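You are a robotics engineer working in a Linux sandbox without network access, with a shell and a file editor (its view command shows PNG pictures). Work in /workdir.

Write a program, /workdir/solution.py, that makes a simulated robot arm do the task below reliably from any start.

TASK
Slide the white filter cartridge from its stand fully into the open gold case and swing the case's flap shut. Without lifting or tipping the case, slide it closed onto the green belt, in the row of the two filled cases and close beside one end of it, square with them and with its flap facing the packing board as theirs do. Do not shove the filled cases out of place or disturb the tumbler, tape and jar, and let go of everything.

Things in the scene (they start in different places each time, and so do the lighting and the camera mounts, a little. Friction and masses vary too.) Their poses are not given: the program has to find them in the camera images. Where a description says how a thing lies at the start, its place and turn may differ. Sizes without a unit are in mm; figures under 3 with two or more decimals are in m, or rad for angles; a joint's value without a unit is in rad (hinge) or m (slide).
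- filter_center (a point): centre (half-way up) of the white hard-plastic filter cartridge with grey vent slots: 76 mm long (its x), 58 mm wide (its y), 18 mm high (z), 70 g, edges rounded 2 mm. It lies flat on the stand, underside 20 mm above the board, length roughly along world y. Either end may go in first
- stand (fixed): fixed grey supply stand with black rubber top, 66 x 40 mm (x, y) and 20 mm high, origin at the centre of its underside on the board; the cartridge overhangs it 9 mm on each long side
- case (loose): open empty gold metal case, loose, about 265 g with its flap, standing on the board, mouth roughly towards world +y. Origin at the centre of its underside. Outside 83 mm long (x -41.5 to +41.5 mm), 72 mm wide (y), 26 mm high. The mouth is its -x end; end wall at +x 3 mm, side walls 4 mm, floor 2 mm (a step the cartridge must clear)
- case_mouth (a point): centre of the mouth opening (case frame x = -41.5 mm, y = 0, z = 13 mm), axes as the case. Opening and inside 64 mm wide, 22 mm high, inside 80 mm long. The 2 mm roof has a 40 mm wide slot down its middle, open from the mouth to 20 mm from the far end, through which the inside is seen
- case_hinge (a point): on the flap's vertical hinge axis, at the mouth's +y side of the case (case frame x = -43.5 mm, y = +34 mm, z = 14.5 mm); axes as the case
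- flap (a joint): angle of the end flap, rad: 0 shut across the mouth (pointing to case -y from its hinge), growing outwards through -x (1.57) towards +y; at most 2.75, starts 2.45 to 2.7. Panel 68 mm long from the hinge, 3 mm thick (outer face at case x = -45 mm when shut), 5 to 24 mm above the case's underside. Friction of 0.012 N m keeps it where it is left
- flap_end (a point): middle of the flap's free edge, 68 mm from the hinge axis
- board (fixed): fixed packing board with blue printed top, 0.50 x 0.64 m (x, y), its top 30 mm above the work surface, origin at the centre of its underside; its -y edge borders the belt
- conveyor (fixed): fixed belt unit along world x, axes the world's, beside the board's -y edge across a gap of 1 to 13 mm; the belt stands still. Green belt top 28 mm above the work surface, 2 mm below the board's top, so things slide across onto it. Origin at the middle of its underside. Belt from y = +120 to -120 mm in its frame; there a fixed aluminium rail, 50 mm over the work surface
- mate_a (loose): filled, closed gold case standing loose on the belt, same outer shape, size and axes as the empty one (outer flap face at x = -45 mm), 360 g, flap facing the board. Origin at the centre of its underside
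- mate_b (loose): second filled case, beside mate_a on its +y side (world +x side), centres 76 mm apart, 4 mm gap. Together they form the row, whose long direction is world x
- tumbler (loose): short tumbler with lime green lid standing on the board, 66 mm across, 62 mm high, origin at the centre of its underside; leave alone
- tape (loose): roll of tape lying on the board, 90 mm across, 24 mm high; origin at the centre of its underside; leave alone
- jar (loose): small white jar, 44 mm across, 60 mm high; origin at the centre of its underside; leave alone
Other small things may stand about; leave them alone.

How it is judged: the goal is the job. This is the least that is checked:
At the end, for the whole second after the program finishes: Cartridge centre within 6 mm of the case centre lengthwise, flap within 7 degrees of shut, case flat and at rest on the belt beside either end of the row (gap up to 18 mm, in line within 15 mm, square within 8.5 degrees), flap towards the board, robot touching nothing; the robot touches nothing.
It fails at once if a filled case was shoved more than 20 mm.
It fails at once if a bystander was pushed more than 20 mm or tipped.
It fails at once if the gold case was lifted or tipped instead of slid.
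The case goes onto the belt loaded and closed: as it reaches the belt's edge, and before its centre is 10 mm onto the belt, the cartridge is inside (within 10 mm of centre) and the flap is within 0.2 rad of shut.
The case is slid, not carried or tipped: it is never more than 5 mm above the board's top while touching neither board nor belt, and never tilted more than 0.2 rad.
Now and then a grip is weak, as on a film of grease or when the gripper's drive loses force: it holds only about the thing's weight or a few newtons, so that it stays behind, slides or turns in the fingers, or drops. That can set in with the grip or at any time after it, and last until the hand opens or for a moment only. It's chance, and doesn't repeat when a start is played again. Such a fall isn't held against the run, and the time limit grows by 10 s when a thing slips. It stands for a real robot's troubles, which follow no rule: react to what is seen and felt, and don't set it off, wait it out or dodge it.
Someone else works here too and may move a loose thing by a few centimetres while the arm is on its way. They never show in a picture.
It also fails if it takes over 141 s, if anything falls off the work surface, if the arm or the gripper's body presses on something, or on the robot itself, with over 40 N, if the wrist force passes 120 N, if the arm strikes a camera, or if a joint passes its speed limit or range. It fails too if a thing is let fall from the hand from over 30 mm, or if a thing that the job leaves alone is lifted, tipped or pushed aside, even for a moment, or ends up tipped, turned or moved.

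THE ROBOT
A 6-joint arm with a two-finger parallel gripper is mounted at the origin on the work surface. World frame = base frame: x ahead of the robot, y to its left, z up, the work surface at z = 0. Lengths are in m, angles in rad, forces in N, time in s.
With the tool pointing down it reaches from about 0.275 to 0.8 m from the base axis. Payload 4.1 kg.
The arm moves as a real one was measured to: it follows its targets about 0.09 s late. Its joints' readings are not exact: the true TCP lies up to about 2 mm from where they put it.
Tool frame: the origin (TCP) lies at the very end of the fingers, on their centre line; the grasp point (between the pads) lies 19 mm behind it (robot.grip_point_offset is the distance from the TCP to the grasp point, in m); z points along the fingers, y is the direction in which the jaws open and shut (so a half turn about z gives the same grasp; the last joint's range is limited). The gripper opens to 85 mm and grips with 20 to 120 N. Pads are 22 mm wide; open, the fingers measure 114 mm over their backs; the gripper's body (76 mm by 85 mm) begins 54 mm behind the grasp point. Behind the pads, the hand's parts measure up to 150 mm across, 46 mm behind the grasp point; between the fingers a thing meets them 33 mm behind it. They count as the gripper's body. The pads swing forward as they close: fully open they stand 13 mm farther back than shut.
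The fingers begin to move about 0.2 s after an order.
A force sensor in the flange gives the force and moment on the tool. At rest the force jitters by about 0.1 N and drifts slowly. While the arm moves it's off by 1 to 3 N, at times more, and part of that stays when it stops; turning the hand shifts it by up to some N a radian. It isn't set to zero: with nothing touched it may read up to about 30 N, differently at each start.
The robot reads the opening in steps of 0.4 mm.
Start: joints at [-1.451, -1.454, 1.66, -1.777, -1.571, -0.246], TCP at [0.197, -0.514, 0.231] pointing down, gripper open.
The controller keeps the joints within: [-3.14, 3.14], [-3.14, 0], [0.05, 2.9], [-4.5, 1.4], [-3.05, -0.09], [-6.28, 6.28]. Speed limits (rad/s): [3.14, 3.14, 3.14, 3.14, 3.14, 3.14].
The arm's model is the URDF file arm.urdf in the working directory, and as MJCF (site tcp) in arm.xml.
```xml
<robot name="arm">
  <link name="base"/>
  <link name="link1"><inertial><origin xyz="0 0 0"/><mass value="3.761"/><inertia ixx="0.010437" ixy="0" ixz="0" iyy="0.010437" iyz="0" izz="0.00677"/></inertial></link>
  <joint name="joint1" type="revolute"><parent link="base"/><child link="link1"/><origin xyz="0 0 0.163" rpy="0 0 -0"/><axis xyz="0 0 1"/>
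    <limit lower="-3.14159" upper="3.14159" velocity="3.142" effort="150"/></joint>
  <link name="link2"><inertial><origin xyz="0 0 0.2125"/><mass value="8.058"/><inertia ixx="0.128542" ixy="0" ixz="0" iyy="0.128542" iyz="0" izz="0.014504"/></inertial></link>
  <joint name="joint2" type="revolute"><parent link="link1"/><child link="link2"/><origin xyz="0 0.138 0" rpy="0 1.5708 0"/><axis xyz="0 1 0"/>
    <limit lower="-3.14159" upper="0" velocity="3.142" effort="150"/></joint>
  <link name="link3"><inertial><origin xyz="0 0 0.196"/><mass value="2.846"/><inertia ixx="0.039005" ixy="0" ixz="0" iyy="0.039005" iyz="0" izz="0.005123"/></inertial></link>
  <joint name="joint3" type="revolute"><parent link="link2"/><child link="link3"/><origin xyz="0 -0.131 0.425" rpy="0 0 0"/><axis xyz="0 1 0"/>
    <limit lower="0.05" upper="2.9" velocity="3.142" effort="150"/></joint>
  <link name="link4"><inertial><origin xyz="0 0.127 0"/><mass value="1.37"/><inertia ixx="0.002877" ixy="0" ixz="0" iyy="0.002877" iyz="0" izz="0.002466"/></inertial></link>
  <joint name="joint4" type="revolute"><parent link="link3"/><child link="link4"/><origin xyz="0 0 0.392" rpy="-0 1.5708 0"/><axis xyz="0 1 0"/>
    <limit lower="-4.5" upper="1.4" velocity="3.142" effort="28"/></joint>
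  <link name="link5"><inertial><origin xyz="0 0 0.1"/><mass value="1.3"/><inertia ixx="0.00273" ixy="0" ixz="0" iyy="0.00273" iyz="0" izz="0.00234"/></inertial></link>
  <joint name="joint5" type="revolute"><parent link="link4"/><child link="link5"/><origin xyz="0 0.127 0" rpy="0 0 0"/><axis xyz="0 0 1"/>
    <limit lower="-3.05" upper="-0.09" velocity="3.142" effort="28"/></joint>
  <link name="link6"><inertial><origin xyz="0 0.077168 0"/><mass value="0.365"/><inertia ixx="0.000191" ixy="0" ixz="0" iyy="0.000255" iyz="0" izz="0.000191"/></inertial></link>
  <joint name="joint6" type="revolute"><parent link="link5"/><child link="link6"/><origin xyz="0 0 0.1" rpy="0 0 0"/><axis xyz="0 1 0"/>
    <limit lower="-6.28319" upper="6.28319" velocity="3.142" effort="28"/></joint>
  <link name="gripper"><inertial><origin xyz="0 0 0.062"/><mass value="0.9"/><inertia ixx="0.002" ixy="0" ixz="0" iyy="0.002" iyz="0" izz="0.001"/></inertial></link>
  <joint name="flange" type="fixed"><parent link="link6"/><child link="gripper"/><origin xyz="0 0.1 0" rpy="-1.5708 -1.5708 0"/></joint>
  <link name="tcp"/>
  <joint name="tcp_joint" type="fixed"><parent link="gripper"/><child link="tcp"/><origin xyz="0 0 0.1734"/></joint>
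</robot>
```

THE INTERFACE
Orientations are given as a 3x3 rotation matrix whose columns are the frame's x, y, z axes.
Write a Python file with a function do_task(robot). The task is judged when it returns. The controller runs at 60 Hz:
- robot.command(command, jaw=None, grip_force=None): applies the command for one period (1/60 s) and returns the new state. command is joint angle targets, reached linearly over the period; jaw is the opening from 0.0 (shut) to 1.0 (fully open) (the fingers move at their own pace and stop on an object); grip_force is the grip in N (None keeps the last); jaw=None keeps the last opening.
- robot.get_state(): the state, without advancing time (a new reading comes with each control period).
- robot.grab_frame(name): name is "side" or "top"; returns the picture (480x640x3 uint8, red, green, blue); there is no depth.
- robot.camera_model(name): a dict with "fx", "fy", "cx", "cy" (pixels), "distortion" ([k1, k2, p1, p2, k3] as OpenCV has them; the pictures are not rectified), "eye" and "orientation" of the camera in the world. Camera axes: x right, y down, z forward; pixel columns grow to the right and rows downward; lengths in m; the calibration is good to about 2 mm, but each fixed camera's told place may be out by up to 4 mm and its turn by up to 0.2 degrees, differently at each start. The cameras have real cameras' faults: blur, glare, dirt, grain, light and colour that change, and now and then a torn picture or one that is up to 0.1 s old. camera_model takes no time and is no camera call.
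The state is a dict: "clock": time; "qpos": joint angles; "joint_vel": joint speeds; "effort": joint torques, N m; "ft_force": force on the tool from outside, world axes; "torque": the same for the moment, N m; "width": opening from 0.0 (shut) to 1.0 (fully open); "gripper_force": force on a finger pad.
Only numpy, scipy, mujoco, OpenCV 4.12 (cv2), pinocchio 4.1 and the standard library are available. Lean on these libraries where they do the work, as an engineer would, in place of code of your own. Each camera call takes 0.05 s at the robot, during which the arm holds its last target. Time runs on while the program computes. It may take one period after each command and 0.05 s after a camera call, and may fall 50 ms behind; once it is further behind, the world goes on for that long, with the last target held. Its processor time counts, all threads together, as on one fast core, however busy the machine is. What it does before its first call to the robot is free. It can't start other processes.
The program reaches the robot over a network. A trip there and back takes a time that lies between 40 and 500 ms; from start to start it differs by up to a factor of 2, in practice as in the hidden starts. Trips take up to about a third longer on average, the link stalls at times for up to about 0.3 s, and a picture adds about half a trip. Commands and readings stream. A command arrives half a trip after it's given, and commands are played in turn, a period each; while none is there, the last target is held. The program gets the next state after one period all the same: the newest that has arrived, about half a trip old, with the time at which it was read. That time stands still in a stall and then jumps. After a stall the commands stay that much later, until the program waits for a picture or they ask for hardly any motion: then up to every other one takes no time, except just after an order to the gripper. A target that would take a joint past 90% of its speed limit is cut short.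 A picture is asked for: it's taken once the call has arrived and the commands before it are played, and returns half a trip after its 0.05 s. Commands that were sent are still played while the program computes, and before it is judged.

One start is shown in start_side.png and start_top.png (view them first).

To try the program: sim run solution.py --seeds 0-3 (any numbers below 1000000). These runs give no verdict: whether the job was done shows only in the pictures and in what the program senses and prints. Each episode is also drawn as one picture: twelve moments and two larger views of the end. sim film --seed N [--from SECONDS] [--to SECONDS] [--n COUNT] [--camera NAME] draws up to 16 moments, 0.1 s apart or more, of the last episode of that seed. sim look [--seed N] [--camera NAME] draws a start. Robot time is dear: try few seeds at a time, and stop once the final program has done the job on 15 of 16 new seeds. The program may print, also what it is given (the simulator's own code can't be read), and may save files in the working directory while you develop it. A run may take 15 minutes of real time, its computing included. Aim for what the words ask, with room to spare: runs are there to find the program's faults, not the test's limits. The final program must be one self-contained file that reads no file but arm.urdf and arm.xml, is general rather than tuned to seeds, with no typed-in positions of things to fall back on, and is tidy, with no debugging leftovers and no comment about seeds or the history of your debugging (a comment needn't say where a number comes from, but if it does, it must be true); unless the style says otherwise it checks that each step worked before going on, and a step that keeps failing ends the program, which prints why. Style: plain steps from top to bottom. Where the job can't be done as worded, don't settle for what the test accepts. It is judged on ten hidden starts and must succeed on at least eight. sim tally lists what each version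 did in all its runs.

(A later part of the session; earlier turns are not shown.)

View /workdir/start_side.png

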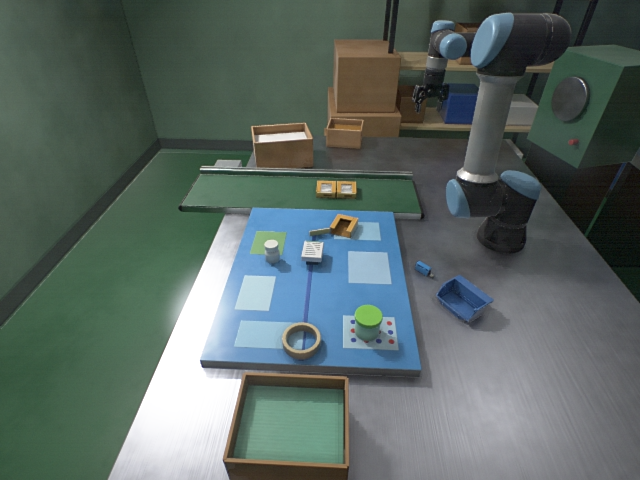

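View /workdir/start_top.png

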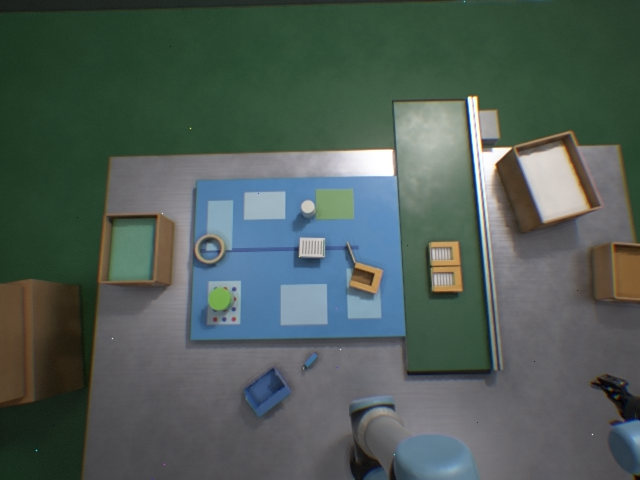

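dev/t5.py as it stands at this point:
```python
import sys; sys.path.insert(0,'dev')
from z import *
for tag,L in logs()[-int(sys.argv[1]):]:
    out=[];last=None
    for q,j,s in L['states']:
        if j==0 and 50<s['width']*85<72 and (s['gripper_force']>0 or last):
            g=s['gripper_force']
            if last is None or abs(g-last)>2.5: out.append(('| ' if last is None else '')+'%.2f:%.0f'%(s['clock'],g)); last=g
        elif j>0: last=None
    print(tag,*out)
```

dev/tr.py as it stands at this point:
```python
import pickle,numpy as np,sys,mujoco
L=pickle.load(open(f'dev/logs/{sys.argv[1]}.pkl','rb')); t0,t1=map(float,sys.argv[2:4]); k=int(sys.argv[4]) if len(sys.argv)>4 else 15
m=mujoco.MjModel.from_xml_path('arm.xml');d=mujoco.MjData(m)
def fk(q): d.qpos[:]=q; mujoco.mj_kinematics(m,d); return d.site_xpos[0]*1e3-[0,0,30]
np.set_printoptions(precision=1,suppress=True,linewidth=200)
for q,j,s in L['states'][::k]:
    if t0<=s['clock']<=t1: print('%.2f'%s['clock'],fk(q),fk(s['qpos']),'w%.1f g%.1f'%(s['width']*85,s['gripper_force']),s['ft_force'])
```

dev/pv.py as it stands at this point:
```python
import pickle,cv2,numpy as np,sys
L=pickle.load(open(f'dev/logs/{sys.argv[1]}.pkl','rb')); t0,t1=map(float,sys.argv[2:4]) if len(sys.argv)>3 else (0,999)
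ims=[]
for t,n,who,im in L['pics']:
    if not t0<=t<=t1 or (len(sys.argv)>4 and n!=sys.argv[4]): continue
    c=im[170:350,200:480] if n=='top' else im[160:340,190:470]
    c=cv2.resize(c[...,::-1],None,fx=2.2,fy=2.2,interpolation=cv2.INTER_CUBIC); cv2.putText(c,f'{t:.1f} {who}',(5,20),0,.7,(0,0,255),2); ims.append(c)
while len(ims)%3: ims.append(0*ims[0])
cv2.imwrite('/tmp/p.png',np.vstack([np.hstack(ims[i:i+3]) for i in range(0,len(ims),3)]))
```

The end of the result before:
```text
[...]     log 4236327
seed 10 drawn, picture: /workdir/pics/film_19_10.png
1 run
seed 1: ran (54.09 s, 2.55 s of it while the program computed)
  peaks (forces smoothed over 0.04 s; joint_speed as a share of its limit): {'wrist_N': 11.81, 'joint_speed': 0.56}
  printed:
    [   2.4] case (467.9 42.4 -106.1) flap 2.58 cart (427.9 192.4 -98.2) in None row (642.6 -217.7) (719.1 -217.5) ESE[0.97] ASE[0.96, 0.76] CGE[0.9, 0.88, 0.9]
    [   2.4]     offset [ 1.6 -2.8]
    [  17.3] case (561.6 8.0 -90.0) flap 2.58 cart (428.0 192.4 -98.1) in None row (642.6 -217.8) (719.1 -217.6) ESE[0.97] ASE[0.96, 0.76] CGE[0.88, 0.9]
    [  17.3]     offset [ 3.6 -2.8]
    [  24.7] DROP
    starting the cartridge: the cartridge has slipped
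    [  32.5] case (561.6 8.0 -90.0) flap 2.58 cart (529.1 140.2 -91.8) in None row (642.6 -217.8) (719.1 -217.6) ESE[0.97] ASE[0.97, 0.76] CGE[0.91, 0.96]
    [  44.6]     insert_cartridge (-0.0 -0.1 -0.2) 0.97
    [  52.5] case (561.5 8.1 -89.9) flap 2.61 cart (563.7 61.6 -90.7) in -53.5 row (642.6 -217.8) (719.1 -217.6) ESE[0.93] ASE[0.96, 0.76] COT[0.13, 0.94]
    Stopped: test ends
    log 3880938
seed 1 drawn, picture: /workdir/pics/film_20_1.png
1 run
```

```bash
cd /workdir; python3 dev/t5.py 2; python3 dev/tr.py 4236327 20.5 26 8; python3 dev/pv.py 4236327 27 60
```

View /tmp/p.png

```bash
cd /workdir; sed -n '255,$p' solution.py
```

```text
4236327 | 7.93:3 7.95:23 | 21.13:0 21.15:31 21.23:33 21.42:13 21.44:5 21.84:3 22.68:5 | 34.63:0 34.65:31 34.69:33 | 36.08:33 36.28:13 36.31:0 | 62.72:33
3880938 | 8.97:1 8.99:22 | 23.46:32 | 24.99:32 25.37:0 | 40.38:30 40.40:33
20.62 [557.  321.7  19. ] [557.1 321.8  26.6] w72.0 g0.0 [1.3 8.8 6.7]
20.74 [557.  321.7  19. ] [557.  321.7  23. ] w72.0 g0.0 [2.  8.5 5.2]
20.89 [557.  321.7  19. ] [556.9 321.7  19.2] w72.0 g0.0 [2.  8.5 5.1]
21.01 [557.  321.7  19. ] [557.  321.7  19. ] w72.0 g0.0 [1.9 8.8 5.3]
21.17 [557.  321.7  19. ] [557.1 321.8  19.2] w56.8 g32.8 [2.3 9.1 6.4]
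21.27 [557.  321.7  19. ] [557.1 321.8  19.2] w56.8 g33.1 [2.1 8.8 7.6]
21.44 [557.  321.7  21.1] [557.  321.7  19.1] w57.6 g5.2 [2.4 8.8 4.8]
21.54 [557.  321.7  30.9] [557.  321.7  19. ] w57.6 g3.3 [2.4 8.8 5.5]
21.70 [557.  321.7  33. ] [557.  321.7  19. ] w57.6 g3.2 [2.4 8.6 4.9]
21.84 [557.  321.7  33. ] [556.8 321.7  23.2] w57.6 g2.7 [2.6 9.1 3.7]
21.98 [557.  321.7  33. ] [557.1 321.8  31.7] w57.6 g2.2 [0.9 8.5 5.6]
22.09 [557.  321.7  33. ] [557.1 321.8  33. ] w57.6 g3.2 [1.9 9.  4.7]
22.22 [557.  321.7  32. ] [557.1 321.7  33. ] w57.6 g3.2 [2.  8.9 4.7]
22.38 [557.  321.7  31. ] [557.  321.7  33. ] w57.6 g3.2 [1.9 9.1 5.1]
22.51 [557.  321.7  30.7] [557.  321.8  33. ] w57.6 g3.2 [1.9 8.9 5.2]
22.64 [557.  321.7  29.9] [557.  321.7  31.7] w57.6 g4.9 [2.6 8.8 5.6]
22.76 [557.  321.7  29.1] [557.  321.7  31.1] w57.6 g3.2 [2.2 9.5 5.1]
22.91 [557.  321.7  28.3] [557.  321.7  30.6] w57.6 g3.4 [1.7 9.3 5.7]
23.00 [557.  321.7  27.5] [557.1 321.7  30.1] w57.6 g3.2 [2.  9.7 5.4]
23.15 [557.  321.7  26.7] [557.1 321.7  29.2] w57.6 g3.2 [1.9 9.4 5.6]
23.30 [557.  321.7  25.9] [557.  321.7  28.3] w57.6 g3.2 [2.1 9.  5.2]
23.44 [557.  321.7  25.1] [557.1 321.7  27.5] w57.6 g3.2 [1.8 9.1 5.9]
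23.57 [557.  321.7  24.3] [557.  321.7  26.7] w57.6 g3.2 [2.5 9.  6.2]
23.68 [557.  321.7  23.5] [557.  321.7  26. ] w57.6 g3.2 [2.6 9.7 5.8]
23.82 [557.  321.7  22.7] [557.  321.7  25.2] w57.6 g3.2 [2.6 9.1 5.5]
23.98 [557.  321.7  21.9] [557.  321.7  24.3] w57.6 g3.2 [2.2 9.7 5.9]
24.07 [557.  321.7  21.1] [557.1 321.7  23.7] w57.6 g3.2 [1.7 8.8 6. ]
24.24 [557.  321.7  20.5] [557.  321.7  22.7] w57.6 g3.2 [2.3 9.1 5.7]
24.37 [557.  321.7  20.5] [557.1 321.7  22. ] w57.6 g3.2 [2.2 9.  6. ]
24.48 [557.  321.7  20.5] [557.1 321.7  21.3] w57.6 g3.2 [2.  9.1 6.1]
24.62 [557.  321.7  20.5] [557.  321.7  20.6] w57.6 g3.2 [2.3 9.1 6.4]
24.77 [557.  321.7  20.5] [557.  321.7  20.5] w58.0 g0.1 [2.2 9.5 6. ]
24.86 [557.  321.7  22.6] [557.  321.7  20.5] w69.3 g0.0 [2.  9.4 5.9]
25.02 [557.  321.7  45.9] [557.  321.7  20.5] w72.0 g0.0 [2.1 9.2 5.8]
25.16 [557.  321.7  85.1] [557.  321.7  20.5] w72.0 g0.0 [1.8 9.2 5.9]
25.31 [557.  321.7 114.9] [556.8 321.7  23.3] w72.0 g0.0 [2.1 8.8 3. ]
25.40 [557.  321.7 120. ] [556.6 321.6  35.4] w72.0 g0.0 [1.6 8.8 2.1]
25.52 [556.4 320.8 120. ] [557.  321.7  66.2] w72.0 g0.0 [2.9 8.2 6.3]
25.68 [547.6 306.6 120. ] [557.4 321.9 109.7] w72.0 g0.0 [1.3 9.3 6.6]
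25.78 [523.4 267.8 120. ] [557.4 321.9 119.2] w72.0 g0.0 [2.2 8.6 6.1]
25.98 [492.3 218.  120. ] [555.2 318.8 120. ] w72.0 g0.0 [ 2.9 10.9  4.7]
```

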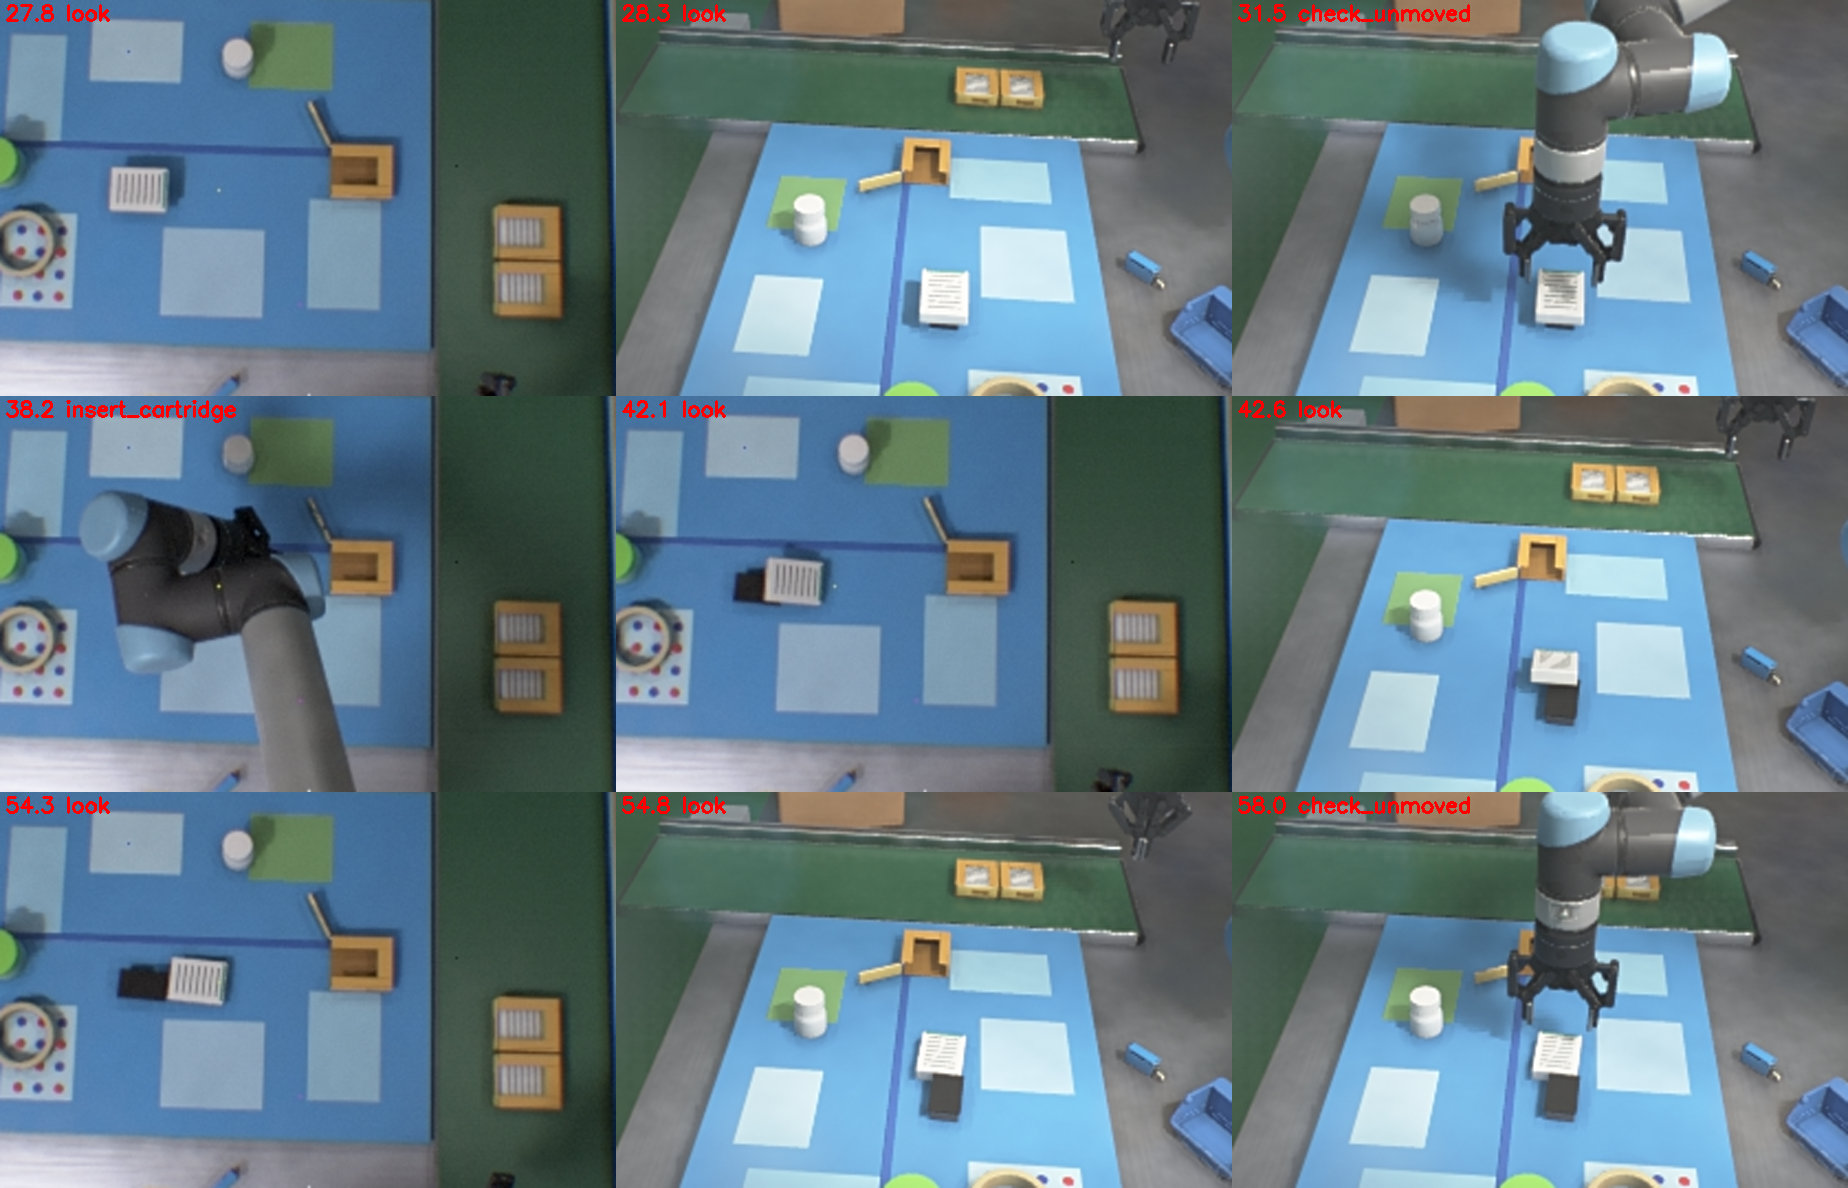

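```text
            cell = np.unravel_index(scores.argmax(), scores.shape)
            candidates.append((scores[cell], *(cell - half + size) * step, yaw))
        start = np.array(max(candidates)[1:])
        simplex = start + np.vstack([np.zeros(3), np.diag([step, step, step / radius])])
        fit = minimize(lambda pose: -agreement(gradient, pose), start, method="Nelder-Mead",
                       options={"initial_simplex": simplex, "xatol": 2e-4, "fatol": 0.05}).x
        return shifted(guess, *fit), agreement(direction, fit)

    def shift_since(self, earlier, colour, pose, z, half):
        """How far the patch around pose has moved since an earlier picture of the same camera."""
        step, reach = 2 * MM, 25
        patch = np.round(np.add(half, 10 * MM) / step).astype(int)
        before = colour(earlier.rectify(pose, z, patch, step)[0])
        now = colour(self.rectify(pose, z, patch + reach, step)[0])
        scores = cv2.matchTemplate(now, before, cv2.TM_CCOEFF_NORMED)
        return np.linalg.norm(np.subtract(cv2.minMaxLoc(scores)[3], reach)) * step


class Scene:
    """Where everything was last seen."""

    def __init__(self, robot):
        self.robot = robot
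        self.top = self.side = None
        self.board = self.stand = self.side_shift = None
        self.case = self.mates = self.bystanders = None
        self.cartridge = self.cartridge_z = None
        self.in_case = None     # cartridge centre along the case, once its nose is in the mouth
        self.flap = None
        self.packed = False     # the cartridge was seen right inside and need not be looked for

    @property
    def belt_edge(self):
        return self.board[1] - BOARD_HALF[1]

    def look(self):
        """Measure everything afresh. The arm must be out of the way."""
        for _ in range(TRIES):
            self.top, self.side = View(self.robot, "top"), View(self.robot, "side")
            try:
                if self.board is None:
                    self.find_board()
                self.find_case()
                self.find_flap()
                self.find_mates()
                if not self.packed:
                    self.find_cartridge()
                    self.find_bystanders()
                return
            except Setback as setback:
                trouble = setback
        raise StepFailed(f"looking at the scene: {trouble}")

    def locate(self, name, shape, guess, z, reach, least=0.55, **search):
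        """Search the top picture widely, then fit again right at the place found."""
        pose, _ = self.top.find(shape, guess, z, reach, step=2 * MM, **search)
        pose, score = self.top.find(shape, pose, z, 1.5 * MM)
        if score < least:
            raise Setback(f"the {name} cannot be made out")
        return pose

    def find_board(self):
        rgb, places = self.top.rectify(np.array([MAX_REACH * 0.75, 0, 0]), 0, (40, 70), 10 * MM)
        blueness = blue(rgb)
        guess = np.array([*np.median(places[blueness > np.percentile(blueness, 95) / 2], axis=0), 0])
        board, score = self.top.find(BOARD, guess, 0, 0.1, step=3 * MM)
        from_side, side_score = self.side.find(BOARD, board, 0, 20 * MM, step=3 * MM)
        if min(score, side_score) < 0.5:
            raise Setback("the board cannot be made out")
        self.board = np.array([*board[:2], 0])
        self.side_shift = from_side[:2] - board[:2]

    def find_case(self):
        shape = EMPTY_CASE if self.in_case is None else ANY_CASE
        if self.case is None:
            guess = np.array([*self.board[:2], SQUARE])
            self.case = self.locate("case", shape, guess, CASE_HEIGHT, BOARD_HALF[::-1], turn=1.0)
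        else:
            z = CASE_HEIGHT + (BELT_Z if self.case[1] < self.belt_edge else 0)
            others = [(*mate[:2], 55 * MM) for mate in self.mates] if self.mates else None
            self.case = self.locate("case", shape, self.case, z, 0.12, turn=0.8, avoid=others)

    def find_flap(self):
        """The flap's angle: the ray from the hinge along which a thin gold line stands out most."""
        def tint(frame, z, half):
            rgb = self.top.rectify(frame, z, half, MM)[0]
            return gold(rgb) - blue(rgb)

        angles = np.arange(0, FLAP_MAX, 0.03)
        ridges = []
        for angle in angles:
            ray = shifted(self.case, *HINGE, -np.pi / 2 - angle)
            strip = tint(shifted(ray, 44 * MM), FLAP_MIDDLE, (20, 7))
            ridges.append(np.median(strip[:, 7] - np.maximum(strip[:, 0], strip[:, -1])))
        contrast = np.ptp(np.percentile(tint(self.case, CASE_HEIGHT, (70, 60)), (20, 90)))
        stands_out = max(ridges) > 0.11 * contrast      # a shut flap may merge with the case
        self.flap = angles[np.argmax(ridges)] if stands_out else 0.0

    def find_mates(self):
        belt = np.array([self.board[0], self.belt_edge - BELT_WIDTH / 2, SQUARE])
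        mates = []
        for _ in range(2):
            taken = [(*pose[:2], 55 * MM) for pose in [self.case, *mates]]
            mates.append(self.locate("row", ANY_CASE, belt, CASE_HEIGHT + BELT_Z,
                                     (BELT_WIDTH / 2, BOARD_HALF[0] + 0.05), avoid=taken))
        self.mates = sorted(mates, key=lambda pose: pose[0])

    def mouth_is_filled(self):
        """Does the slot's open end show white, which holds more blue than the gold roof does?"""
        inside, roof = (self.top.rectify(shifted(self.case, x), CASE_HEIGHT, (4, 13), MM)[0].mean(axis=(0, 1))
                        for x in (-33 * MM, 31 * MM))
        return inside[2] - roof[2] > 0.25 * (roof[0] - roof[2])

    def find_cartridge(self):
        anywhere = np.array([*self.board[:2], SQUARE])
        if self.stand is None:
            self.stand = self.locate("cartridge", CARTRIDGE, anywhere, STAND_HEIGHT + CARTRIDGE_HEIGHT,
                                     BOARD_HALF[::-1], least=0.5, turn=1.0)
        if self.mouth_is_filled():
            self.find_cartridge_in_case()
            return
        self.in_case = None
        pose, _ = self.top.find(CARTRIDGE, anywhere, STAND_HEIGHT / 2 + CARTRIDGE_HEIGHT, BOARD_HALF[::-1],
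                                turn=np.pi / 2, step=2 * MM)
        on_stand = np.all(np.abs(relative(pose, self.stand)[:2]) < STAND_HALF - 4 * MM)
        self.cartridge_z = STAND_HEIGHT if on_stand else 0.0
        self.cartridge = self.locate("cartridge", CARTRIDGE, pose, self.cartridge_z + CARTRIDGE_HEIGHT,
                                     6 * MM, least=0.4)

    def find_cartridge_in_case(self):
        """An edge printed on the board can pass for the cartridge's tail, so a near tie goes to home."""
        z, half_range = CASE_FLOOR + CARTRIDGE_HEIGHT, (CASE_HALF[0] + CARTRIDGE_HALF[0] - 8 * MM) / 2
        home, home_score = self.top.find(CARTRIDGE_IN_SLOT, self.case, z, 3 * MM, turn=0.08)
        out, out_score = self.top.find(CARTRIDGE_IN_SLOT, shifted(self.case, -half_range), z,
                                       (half_range, 3 * MM), turn=0.08)
        self.cartridge = home if home_score > out_score - 0.1 else out
        self.in_case = relative(self.cartridge, self.case)[0]

    def find_bystanders(self):
        """As discs (x, y, radius)."""
        self.bystanders = [(*self.top.find(shape, self.board, height, BOARD_HALF, step=2 * MM)[0][:2], radius)
                           for shape, radius, height in BYSTANDERS.values()]

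    def obstacles(self):
        """Discs that the case and the fingers must keep clear of."""
        on_stand = self.in_case is None and self.cartridge_z > 0
        cartridge = [footprint(self.cartridge, CARTRIDGE_HALF)] if on_stand else []
        return np.vstack([self.bystanders, footprint(self.stand, STAND_HALF), *cartridge])

    def check_unmoved(self, name, colour, pose, z, half):
        """A last glance with the side camera, which still sees under the hand."""
        if View(self.robot, "side").shift_since(self.side, colour, pose, z, half) > 7 * MM:
            raise Setback(f"the {name} has been moved")


# ---------------------------------------------------------------- the arm

class Arm:
    """Straight-line moves of the hand, whose pose is (x, y, yaw, height, backward lean)."""

    def __init__(self, robot):
        self.robot = robot
        self.model = mujoco.MjModel.from_xml_path("arm.xml")
        self.data = mujoco.MjData(self.model)
        self.state = robot.get_state()
        self.joints = np.array(self.state["qpos"])
        self.offset = np.zeros(2)
        self.opening = FULL_OPENING
        self.weakest_grip = 0.0
        place, axes = self.forward(self.joints)
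        self.pose = np.array([*place[:2], np.arctan2(axes[1, 0], axes[0, 0]), place[2] - BOARD_TOP, 0])

    def forward(self, joints):
        self.data.qpos[:] = joints
        mujoco.mj_kinematics(self.model, self.data)
        return self.data.site("tcp").xpos.copy(), self.data.site("tcp").xmat.reshape(3, 3).copy()

    def inverse(self, pose, joints):
        goal = np.array([*pose[:2] + self.offset, BOARD_TOP + pose[3]])
        goal_axes = Rotation.from_euler("ZY", [pose[2], -pose[4]]).as_matrix() * (1, -1, -1)
        jacobian = np.zeros((6, 6))
        for _ in range(20):
            place, axes = self.forward(joints)
            error = np.r_[goal - place, Rotation.from_matrix(goal_axes @ axes.T).as_rotvec()]
            if np.abs(error).max() < 2e-5:
                if np.all((self.model.jnt_range[:, 0] < joints) & (joints < self.model.jnt_range[:, 1])):
                    return joints
                break
            mujoco.mj_comPos(self.model, self.data)
            mujoco.mj_jacSite(self.model, self.data, jacobian[:3], jacobian[3:], self.model.site("tcp").id)
            joints = joints + np.linalg.solve(jacobian, error)
        raise StepFailed(f"{np.round(goal, 3)} is out of reach")

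    def shift_offset(self, change):
        """Correct the camera-to-arm offset without moving the hand."""
        self.offset = self.offset + change
        self.pose[:2] -= change

    def send(self, joints, grip_force=None):
        self.joints = joints
        self.state = self.robot.command(joints, self.opening / FULL_OPENING, grip_force)
        self.weakest_grip = min(self.weakest_grip, self.state["gripper_force"])

    def hold(self, seconds):
        for _ in range(round(seconds * RATE)):
            self.send(self.joints)

    def plan(self, poses, speed):
        """Joint targets, one per period, along a path through poses that starts and ends at rest."""
        path = [self.pose]
        for pose in poses:
            count = int(np.abs((pose - path[-1]) / (0.01, 0.01, 0.1, 0.01, 0.1)).max()) + 2
            path += list(np.linspace(path[-1], pose, count)[1:])
        joints = [self.joints]
        for pose in path[1:]:
            joints.append(self.inverse(pose, joints[-1]))
        seconds = np.maximum(np.linalg.norm(np.diff(path, axis=0)[:, [0, 1, 3]], axis=1) / speed,
                             np.abs(np.diff(joints, axis=0)).max(axis=1) / 1.8)
        knots = np.r_[0, np.cumsum(seconds + 1e-6)]
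        ramp = np.hanning(int(np.clip(RATE * speed * 1.2, 10, 30)))
        rate = np.convolve(np.ones(int(knots[-1] * RATE) + 1), ramp)
        progress = np.cumsum(rate) / rate.sum() * knots[-1]
        return np.column_stack([np.interp(progress, knots, column) for column in np.transpose(joints)])

    def follow(self, poses, speed, max_force=None, wait=False):
        """Move through poses; with wait, until the late readings show the end reached too.

        If the force changes by more than max_force, go back to the start and raise Blocked.
        """
        start, start_joints, targets = self.pose, self.joints, self.plan(poses, speed)
        nearest, at_start = np.inf, self.state
        for tick in range(len(targets) + (2 * RATE if wait else 0)):
            from_start = np.abs(self.state["qpos"] - start_joints).max()
            if from_start < nearest:        # the readings are still catching up with the start
                nearest, at_start = from_start, self.state
            force = self.state["ft_force"] - at_start["ft_force"]
            if max_force and np.linalg.norm(force) > max_force:
                moment = self.state["torque"] - at_start["torque"]
                self.pose = self.commanded_pose(start)
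                self.follow([start], 0.08)
                raise Blocked(force, moment)
            if tick >= len(targets) and np.abs(self.state["qpos"] - self.joints).max() < 4e-4:
                break
            self.send(targets[min(tick, len(targets) - 1)])
        self.pose = np.array(poses[-1])

    def commanded_pose(self, near):
        """The hand's pose at the last joint target, its yaw counted like that of near."""
        place, axes = self.forward(self.joints)
        yaw = near[2] + wrap(np.arctan2(axes[1, 0], axes[0, 0]) - near[2])
        return np.array([*place[:2] - self.offset, yaw, place[2] - BOARD_TOP, np.arcsin(axes[2, 0])])

    def move(self, to=None, z=None, lean=0.0, speed=0.3, **guard):
        goal = np.array([*(self.pose[:3] if to is None else to), self.pose[3] if z is None else z, lean])
        if not np.allclose(goal, self.pose):
            self.follow([goal], speed, **guard)

    def travel(self, to, opening):
        """Rise clear of everything, then cross over while the jaws take their opening."""
        if self.pose[3] < TRAVEL_Z:
            self.move(z=TRAVEL_Z)
        self.opening = opening
        self.move(to, TRAVEL_Z, speed=0.45)

    def park(self):
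        self.travel((*PARK, self.pose[2]), self.opening)
        self.hold(0.15)

    def lower(self, z, tops):
        """Go down to z, creeping while the fingertips pass the heights they could land on."""
        rise = tip_rise(self.opening)
        self.move(z=max(tops) + 3 * MM - rise, speed=0.2)
        self.move(z=min(tops) - 2.5 * MM - rise, speed=4.5 * MM, max_force=8, wait=True)
        self.move(z=z, speed=0.05)

    @property
    def width(self):
        return self.state["width"] * FULL_OPENING

    def release(self, opening):
        self.opening = opening
        self.hold(0.5)

    def holds(self, width):
        return abs(self.width - width) < 3 * MM and self.state["gripper_force"] > FIRM_GRIP

    def grip(self, name, width, force):
        """Close until the fingers have stopped, and check that they hold something this wide."""
        released, self.opening, still = self.opening, 0.0, 0
        for _ in range(2 * RATE):
            clock, before = self.state["clock"], self.width
            self.send(self.joints, force)
            if self.state["clock"] > clock:
                still = still + 1 if abs(self.width - before) < 0.3 * MM else 0
            if still >= 8 and self.width < released - 2 * MM:
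                break
        self.weakest_grip = self.state["gripper_force"]
        if not self.holds(width):
            self.release(released)
            raise Setback(f"the fingers have no firm hold of the {name}")
< truncated lines 301-350 >
...ace,
               (FLAP_TOP + surface, CASE_HEIGHT + surface))
    arm.move(shifted(touch, min(distance, 2 * MM)), speed=0.03)
    short_of_row = distance - CASE_HALF[0] - FLAP_FACE - STAND_OFF
    try:
        if heading == SQUARE and short_of_row > 2 * MM:
            arm.move(shifted(touch, short_of_row), speed=0.055, max_force=15)
            scene.check_unmoved("row", gold, np.mean(scene.mates, axis=0), CASE_HEIGHT + BELT_Z, CASE_HALF * (1, 2))
        arm.move(shifted(touch, distance), speed=0.055, max_force=15)
    finally:
        scene.case = np.array([*shifted(arm.pose[:3], face + PAD_HALF)[:2], scene.case[2]])
        arm.move(shifted(arm.pose[:3], -5 * MM), speed=0.05)


def choose_grip(scene):
    """The cartridge's pose with its x towards the end to go in first; None if it cannot be gripped."""
    forwards, backwards = (np.array([*scene.cartridge[:2], SQUARE + wrap(yaw - SQUARE)])
                           for yaw in SQUARE + wrap(scene.cartridge[2] - SQUARE, np.pi) + np.array([0, np.pi]))
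    low = np.empty((0, 3))
    if scene.cartridge_z == 0:
        stand = footprint(scene.stand, STAND_HALF)
        if clearance(footprint(scene.cartridge, CARTRIDGE_HALF - 7 * MM)[:, :2], stand).min() < 4 * MM:
            return None     # it leans on the stand
        low = np.vstack([stand, footprint(scene.case, CASE_HALF)])
    discs = np.vstack([scene.bystanders, low])
    room = [clearance(points_of(shifted(pose, -GRIP_BEHIND), FINGERS), discs).min()
            for pose in (forwards, backwards)]
    if max(room) < 0:
        return None
    return forwards if room[0] > min(room[1], 15 * MM) - 1 * MM else backwards


def free_cartridge(arm, scene):
    """Push a fallen cartridge lengthwise to where the fingers fit beside it."""
    stand = footprint(scene.stand, STAND_HALF)
    others = np.vstack([scene.bystanders, footprint(scene.case, CASE_HALF)])
    behind = CARTRIDGE_HALF[0] + PAD_HALF
    options = []
    for yaw in scene.cartridge[2] + np.array([0, np.pi]):
        pose = np.array([*scene.cartridge[:2], SQUARE + wrap(yaw - SQUARE)])
        stand_along = relative(scene.stand, pose)[0]
        distance = np.clip(stand_along + 85 * MM, 30 * MM, 100 * MM)
        lane = footprint(shifted(pose, distance / 2 - 15 * MM), CARTRIDGE_HALF + (distance / 2 + 20 * MM, 0))
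        if stand_along < 15 * MM and clearance(lane[:, :2], others).min() > 5 * MM:
            options.append((stand_along, distance, pose))
    if scene.cartridge_z > 0 or not options:
        raise StepFailed("there is no room for the fingers beside the cartridge")
    _, distance, pose = min(options, key=lambda option: option[0])
    start, end = shifted(pose, -behind - STAND_OFF), shifted(pose, distance - behind)
    over_stand = clearance(np.linspace(start, end, 20)[:, :2], stand).min() < 20 * MM
    z = STAND_HEIGHT + 4 * MM if over_stand else PUSH_Z
    arm.travel(start, 0.0)
    arm.lower(z, (max(z, CARTRIDGE_HEIGHT) + 3 * MM, STAND_HEIGHT + CARTRIDGE_HEIGHT))
    arm.move(end, speed=0.04, max_force=10)
    arm.move(shifted(end, -5 * MM), speed=0.05)


def pick_cartridge(arm, scene, pose):
    """Grip the cartridge by its long sides; returns how far the TCP is above its underside."""
    top = scene.cartridge_z + CARTRIDGE_HEIGHT
    z = max(scene.cartridge_z - 1 * MM, 2.5 * MM)
    arm.travel(shifted(pose, -GRIP_BEHIND), PICK_OPENING)
    arm.move(z=top + 25 * MM)
    scene.check_unmoved("cartridge", white, scene.cartridge, top, CARTRIDGE_HALF)
    arm.lower(z, (top, max(top, CASE_HEIGHT)))
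    arm.grip("cartridge", 2 * CARTRIDGE_HALF[1], 30)
    return z - scene.cartridge_z


def check_held(arm):
    """Even a moment of weak grip lets the cartridge's nose sink."""
    if not arm.holds(2 * CARTRIDGE_HALF[1]) or arm.weakest_grip < FIRM_GRIP:
        raise Setback("the cartridge has slipped")


@contextmanager
def put_down_on_setback(arm, resting_z):
    """If anything goes wrong, lower what is left in the fingers until it rests, and let go."""
    try:
        yield
    except Setback:
        if arm.width > 10 * MM:
            with suppress(Blocked):
                arm.move(z=min(arm.pose[3], resting_z + 12 * MM), speed=0.02, max_force=25)
                arm.move(z=resting_z + 1.5 * MM, speed=6 * MM, max_force=25)
        arm.release(PICK_OPENING)
        raise


def entry_pose(case):
    """Where the hand is when the held cartridge's nose is just short of the mouth."""
    return shifted(case, -CASE_HALF[0] - STAND_OFF - CARTRIDGE_HALF[0] - GRIP_BEHIND)


def lift_cartridge(arm, scene, grip_z):
    """Lift no higher than the way to the case demands."""
    if np.linalg.norm(scene.cartridge[:2] - scene.case[:2]) < 86 * MM:
        # Its nose may be under the roof: draw it back first.
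        back = np.array([*arm.pose[:2] - rot(scene.case[2]) @ (15 * MM, 0), arm.pose[2]])
        arm.move(back, arm.pose[3] + 0.5 * MM, speed=0.05)
    load = np.vstack([FINGERS, footprint(np.array([GRIP_BEHIND, 0, 0]), CARTRIDGE_HALF)[:, :2]])
    way = np.vstack([points_of(pose, load) for pose in np.linspace(arm.pose[:3], entry_pose(scene.case), 30)])
    heights = [height for disc, (_, _, height) in zip(scene.bystanders, BYSTANDERS.values())
               if clearance(way, [disc]).min() < 10 * MM]
    arm.move(z=grip_z + max([CASE_HEIGHT, *heights]) + 8 * MM, speed=0.08, wait=True)
    check_held(arm)


def insert_cartridge(arm, scene, grip_z):
    """Lean back to see the case once more, then slide the held cartridge's nose into the mouth."""
    carry_z = arm.pose[3]
    arm.move(z=max(carry_z, 40 * MM), lean=0.65)
    arm.hold(0.15)
    view = View(arm.robot, "top")
    arm.move(z=carry_z)
    check_held(arm)
    seen, score = view.find(EMPTY_CASE, scene.case, CASE_HEIGHT, 60 * MM, turn=0.5)
    if score < 0.55:
        raise Setback("the case is not where it was")
    if np.linalg.norm(seen[:2] - scene.case[:2]) > 6 * MM:
        scene.case, _ = view.find(EMPTY_CASE, seen, CASE_HEIGHT, 1.5 * MM)
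        arm.move(entry_pose(scene.case), speed=0.1)
    mid_height = grip_z + (CASE_HEIGHT - CARTRIDGE_HEIGHT) / 2
    arm.move(z=mid_height, speed=0.03, max_force=7, wait=True)
    check_held(arm)
    arm.move(shifted(entry_pose(scene.case), STAND_OFF + START_DEPTH), speed=0.03, max_force=10)
    arm.move(z=mid_height - 1 * MM, speed=0.02)
    arm.release(2 * CARTRIDGE_HALF[1] + 8 * MM)


# ---------------------------------------------------------------- places

def slot(scene, end):
    """The case's place beside the row's near (0) or far (1) end."""
    mate = scene.mates[end]
    return np.array([mate[0] + (2 * end - 1) * (2 * CASE_HALF[1] + ROW_GAP), mate[1], SQUARE])


def nearest_end(scene):
    return int(scene.case[0] > np.mean([mate[0] for mate in scene.mates]))


def work_room(scene, pose):
    """Clearance of the cartridge's way in and the flap's swing for a case at pose."""
    swing = np.linspace(0, np.pi, 10)
    points = np.vstack([HINGE + 75 * MM * np.c_[-np.sin(swing), -np.cos(swing)],
                        np.array([(-130, -29), (-130, 0), (-130, 29), (-120, -55), (-120, 55), (-80, -55)]) * MM])
    return clearance(points_of(pose, points), scene.obstacles()).min()


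def choose_route(scene):
    """A way to a square pose on the board that faces an end of the row and leaves room to work."""
    body = np.array([(41, 36), (41, 0), (41, -36), (-41, 36), (-41, 0), (-41, -36),     # case
                     (0, 60), (0, -60), (-65, 60), (-87, 86), (-70, 97)]) * MM          # fingers, flap
    discs = scene.obstacles()
    options = []
    for x, row_y, _ in (slot(scene, 0), slot(scene, 1)):
        on_board = abs(x - scene.board[0]) < BOARD_HALF[0] - CASE_HALF[1]
        if not on_board or np.hypot(x + 65 * MM, row_y) > MAX_REACH:
            continue
        for y in scene.belt_edge + np.arange(80, 131, 10) * MM:
            spot, corner = np.array([x, y, SQUARE]), np.array([scene.case[0], y, scene.case[2]])
            for route in ([spot], [corner, spot]):
                poses = np.vstack([np.linspace(a, b, 10) for a, b in zip([scene.case, *route], route)])
                on_way = clearance(np.array([points_of(pose, body) for pose in poses]), discs).min(axis=1)
                room = min(work_room(scene, spot), on_way.min() + max(0, 15 * MM - on_way[0]))
                effort = 0.2 * abs(x - scene.case[0]) + abs(y - scene.belt_edge - 0.1) + 0.01 * len(route)
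                if room > 3 * MM:
                    options.append((5 * min(room, 25 * MM) - effort, route))
    if not options:
        raise StepFailed("there is no free way to either end of the row")
    return max(options, key=lambda option: option[0])[1]


def gap_to_row(scene):
    end = nearest_end(scene)
    return ROW_GAP + (2 * end - 1) * (scene.case[0] - slot(scene, end)[0])


# ---------------------------------------------------------------- the steps

def until(done, action, what, arm, scene, learn=None):
    """Act and look again until done() holds; give up after a few tries.

    learn is given what a completed action returned, once the scene has been looked at again.
    """
    for _ in range(TRIES):
        if done():
            return
        try:
            outcome, trouble = action(), "the result was not good enough"
        except Setback as setback:
            outcome, trouble = None, setback
            print(f"{what}: {setback}")
        arm.park()
        scene.look()
        if learn and outcome is not None:
            learn(outcome)
    if not done():
        raise StepFailed(f"{what}: still not done after {TRIES} tries ({trouble})")


def line_up_case(arm, scene):
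    """Slide the case to a roomy spot facing its place in the row.

    The fingers centre the case, so the next picture also tells the camera's sideways error.
    """
    arrived = False

    def slide():
        route = choose_route(scene)
        drag_case(arm, scene, *route)
        return route[-1]

    def calibrate(spot):
        nonlocal arrived
        along, across, turn = relative(scene.case, spot)
        arrived = abs(along) < 15 * MM and abs(across) < 10 * MM and abs(turn) < 0.06
        if arrived:
            arm.shift_offset(np.array([spot[0] - scene.case[0], 0]))

    until(lambda: arrived, slide, "lining up the case", arm, scene, calibrate)


def case_has_room(scene):
    return scene.case[1] > scene.belt_edge + 65 * MM and work_room(scene, scene.case) > 0


def start_cartridge(arm, scene):
    """Take the cartridge from wherever it lies and leave it with its nose in the case."""
    def attempt():
        if not case_has_room(scene):
            line_up_case(arm, scene)
        pose = choose_grip(scene)
        if pose is None:
            free_cartridge(arm, scene)
            return
        grip_z = pick_cartridge(arm, scene, pose)
        with put_down_on_setback(arm, scene.cartridge_z + grip_z):
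            lift_cartridge(arm, scene, grip_z)
        with put_down_on_setback(arm, grip_z):
            arm.move(entry_pose(scene.case), speed=0.2)
            insert_cartridge(arm, scene, grip_z)

    until(lambda: scene.in_case is not None, attempt, "starting the cartridge", arm, scene)


def seat_cartridge(arm, scene):
    """Push the cartridge in with shut fingers until it takes the case along a little.

    The cartridge stops where the fingers did, which tells the camera's lengthwise error.
    """
    behind = CARTRIDGE_HALF[0] + PAD_HALF

    def push():
        start_cartridge(arm, scene)
        if not case_has_room(scene):
            line_up_case(arm, scene)
        end = shifted(scene.case, HOME - behind + 8 * MM)
        start = np.array([*shifted(scene.cartridge, -behind - STAND_OFF - 3 * MM)[:2], end[2]])
        reach_case(arm, scene, start, 0.0, PUSH_Z, (CARTRIDGE_HEIGHT + CASE_FLOOR, FLAP_TOP))
        arm.move(end, speed=0.04, max_force=12)
        arm.hold(0.1)
        arm.move(shifted(end, -15 * MM), speed=0.08)
        return shifted(end, behind)

    def calibrate(pushed_to):
        error = relative(pushed_to, scene.case)[0] - (scene.in_case or 0.0)
        if scene.in_case is not None and abs(error) < 12 * MM:
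            arm.shift_offset(rot(scene.case[2]) @ (error, 0))

    until(lambda: scene.in_case is not None and scene.in_case > HOME - 3 * MM, push,
          "seating the cartridge", arm, scene, calibrate)
    scene.packed = True


def shut_flap(arm, scene):
    """Sweep the flap through its whole range with shut fingers that turn with it."""
    swept = False

    def sweep():
        nonlocal swept
        hinge = shifted(scene.case, *HINGE)
        arc = [shifted(shifted(hinge, turn=-angle), -PAD_HALF - 1.5 * MM, -48 * MM)
               for angle in np.linspace(FLAP_MAX + 0.17, -0.02, 40)]
        reach_case(arm, scene, arc[0], 0.0, PUSH_Z + 2 * MM, (FLAP_TOP,))
        arm.follow([np.array([*pose, arm.pose[3], 0]) for pose in arc], 0.065, max_force=12)
        arm.hold(0.1)
        arm.move(shifted(arc[-1], -6 * MM), speed=0.05)
        swept = True

    until(lambda: swept and scene.flap < FLAP_SHUT, sweep, "shutting the flap", arm, scene)


def check_shut(scene):
    if scene.flap >= FLAP_SHUT:
        raise StepFailed("the flap has come open")


def slide_into_row(arm, scene):
    """Push the closed case over the belt's edge and into line beside the row."""
    def past_slot():
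        return relative(scene.case, slot(scene, nearest_end(scene)))[0]

    def advance():
        check_shut(scene)
        goal = slot(scene, nearest_end(scene))
        in_lane = 4 * MM < gap_to_row(scene) < 30 * MM and abs(wrap(scene.case[2] - SQUARE)) < 0.12
        if past_slot() > 0:
            push_case(arm, scene, SQUARE + np.pi, CASE_HALF[0], goal)
        elif in_lane or past_slot() > -CASE_HALF[0] - FLAP_FACE:
            push_case(arm, scene, SQUARE, FLAP_FACE, goal)
        else:
            drag_case(arm, scene, np.array([goal[0], scene.case[1], SQUARE]))

    until(lambda: abs(past_slot()) < 6 * MM, advance, "sliding the case into the row", arm, scene)


def close_up(arm, scene):
    """Push the case sideways up to the row if it is not yet close and square."""
    end = nearest_end(scene)

    def nudge():
        goal = slot(scene, end)
        goal[0] -= (2 * end - 1) * 2 * MM
        push_case(arm, scene, -np.pi * end, CASE_HALF[1], goal)

    until(lambda: gap_to_row(scene) < 10 * MM and abs(wrap(scene.case[2] - SQUARE)) < 0.07, nudge,
          "closing up to the row", arm, scene)
    check_shut(scene)


def do_task(robot):
    arm, scene = Arm(robot), Scene(robot)
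    try:
        scene.look()
        arm.shift_offset(scene.side_shift / 2)      # to begin with, trust both cameras alike
        line_up_case(arm, scene)
        start_cartridge(arm, scene)
        seat_cartridge(arm, scene)
        shut_flap(arm, scene)
        slide_into_row(arm, scene)
        close_up(arm, scene)
        print("Done: the case is loaded, shut and in the row.")
    except StepFailed as failure:
        print(f"Stopped: {failure}")
```

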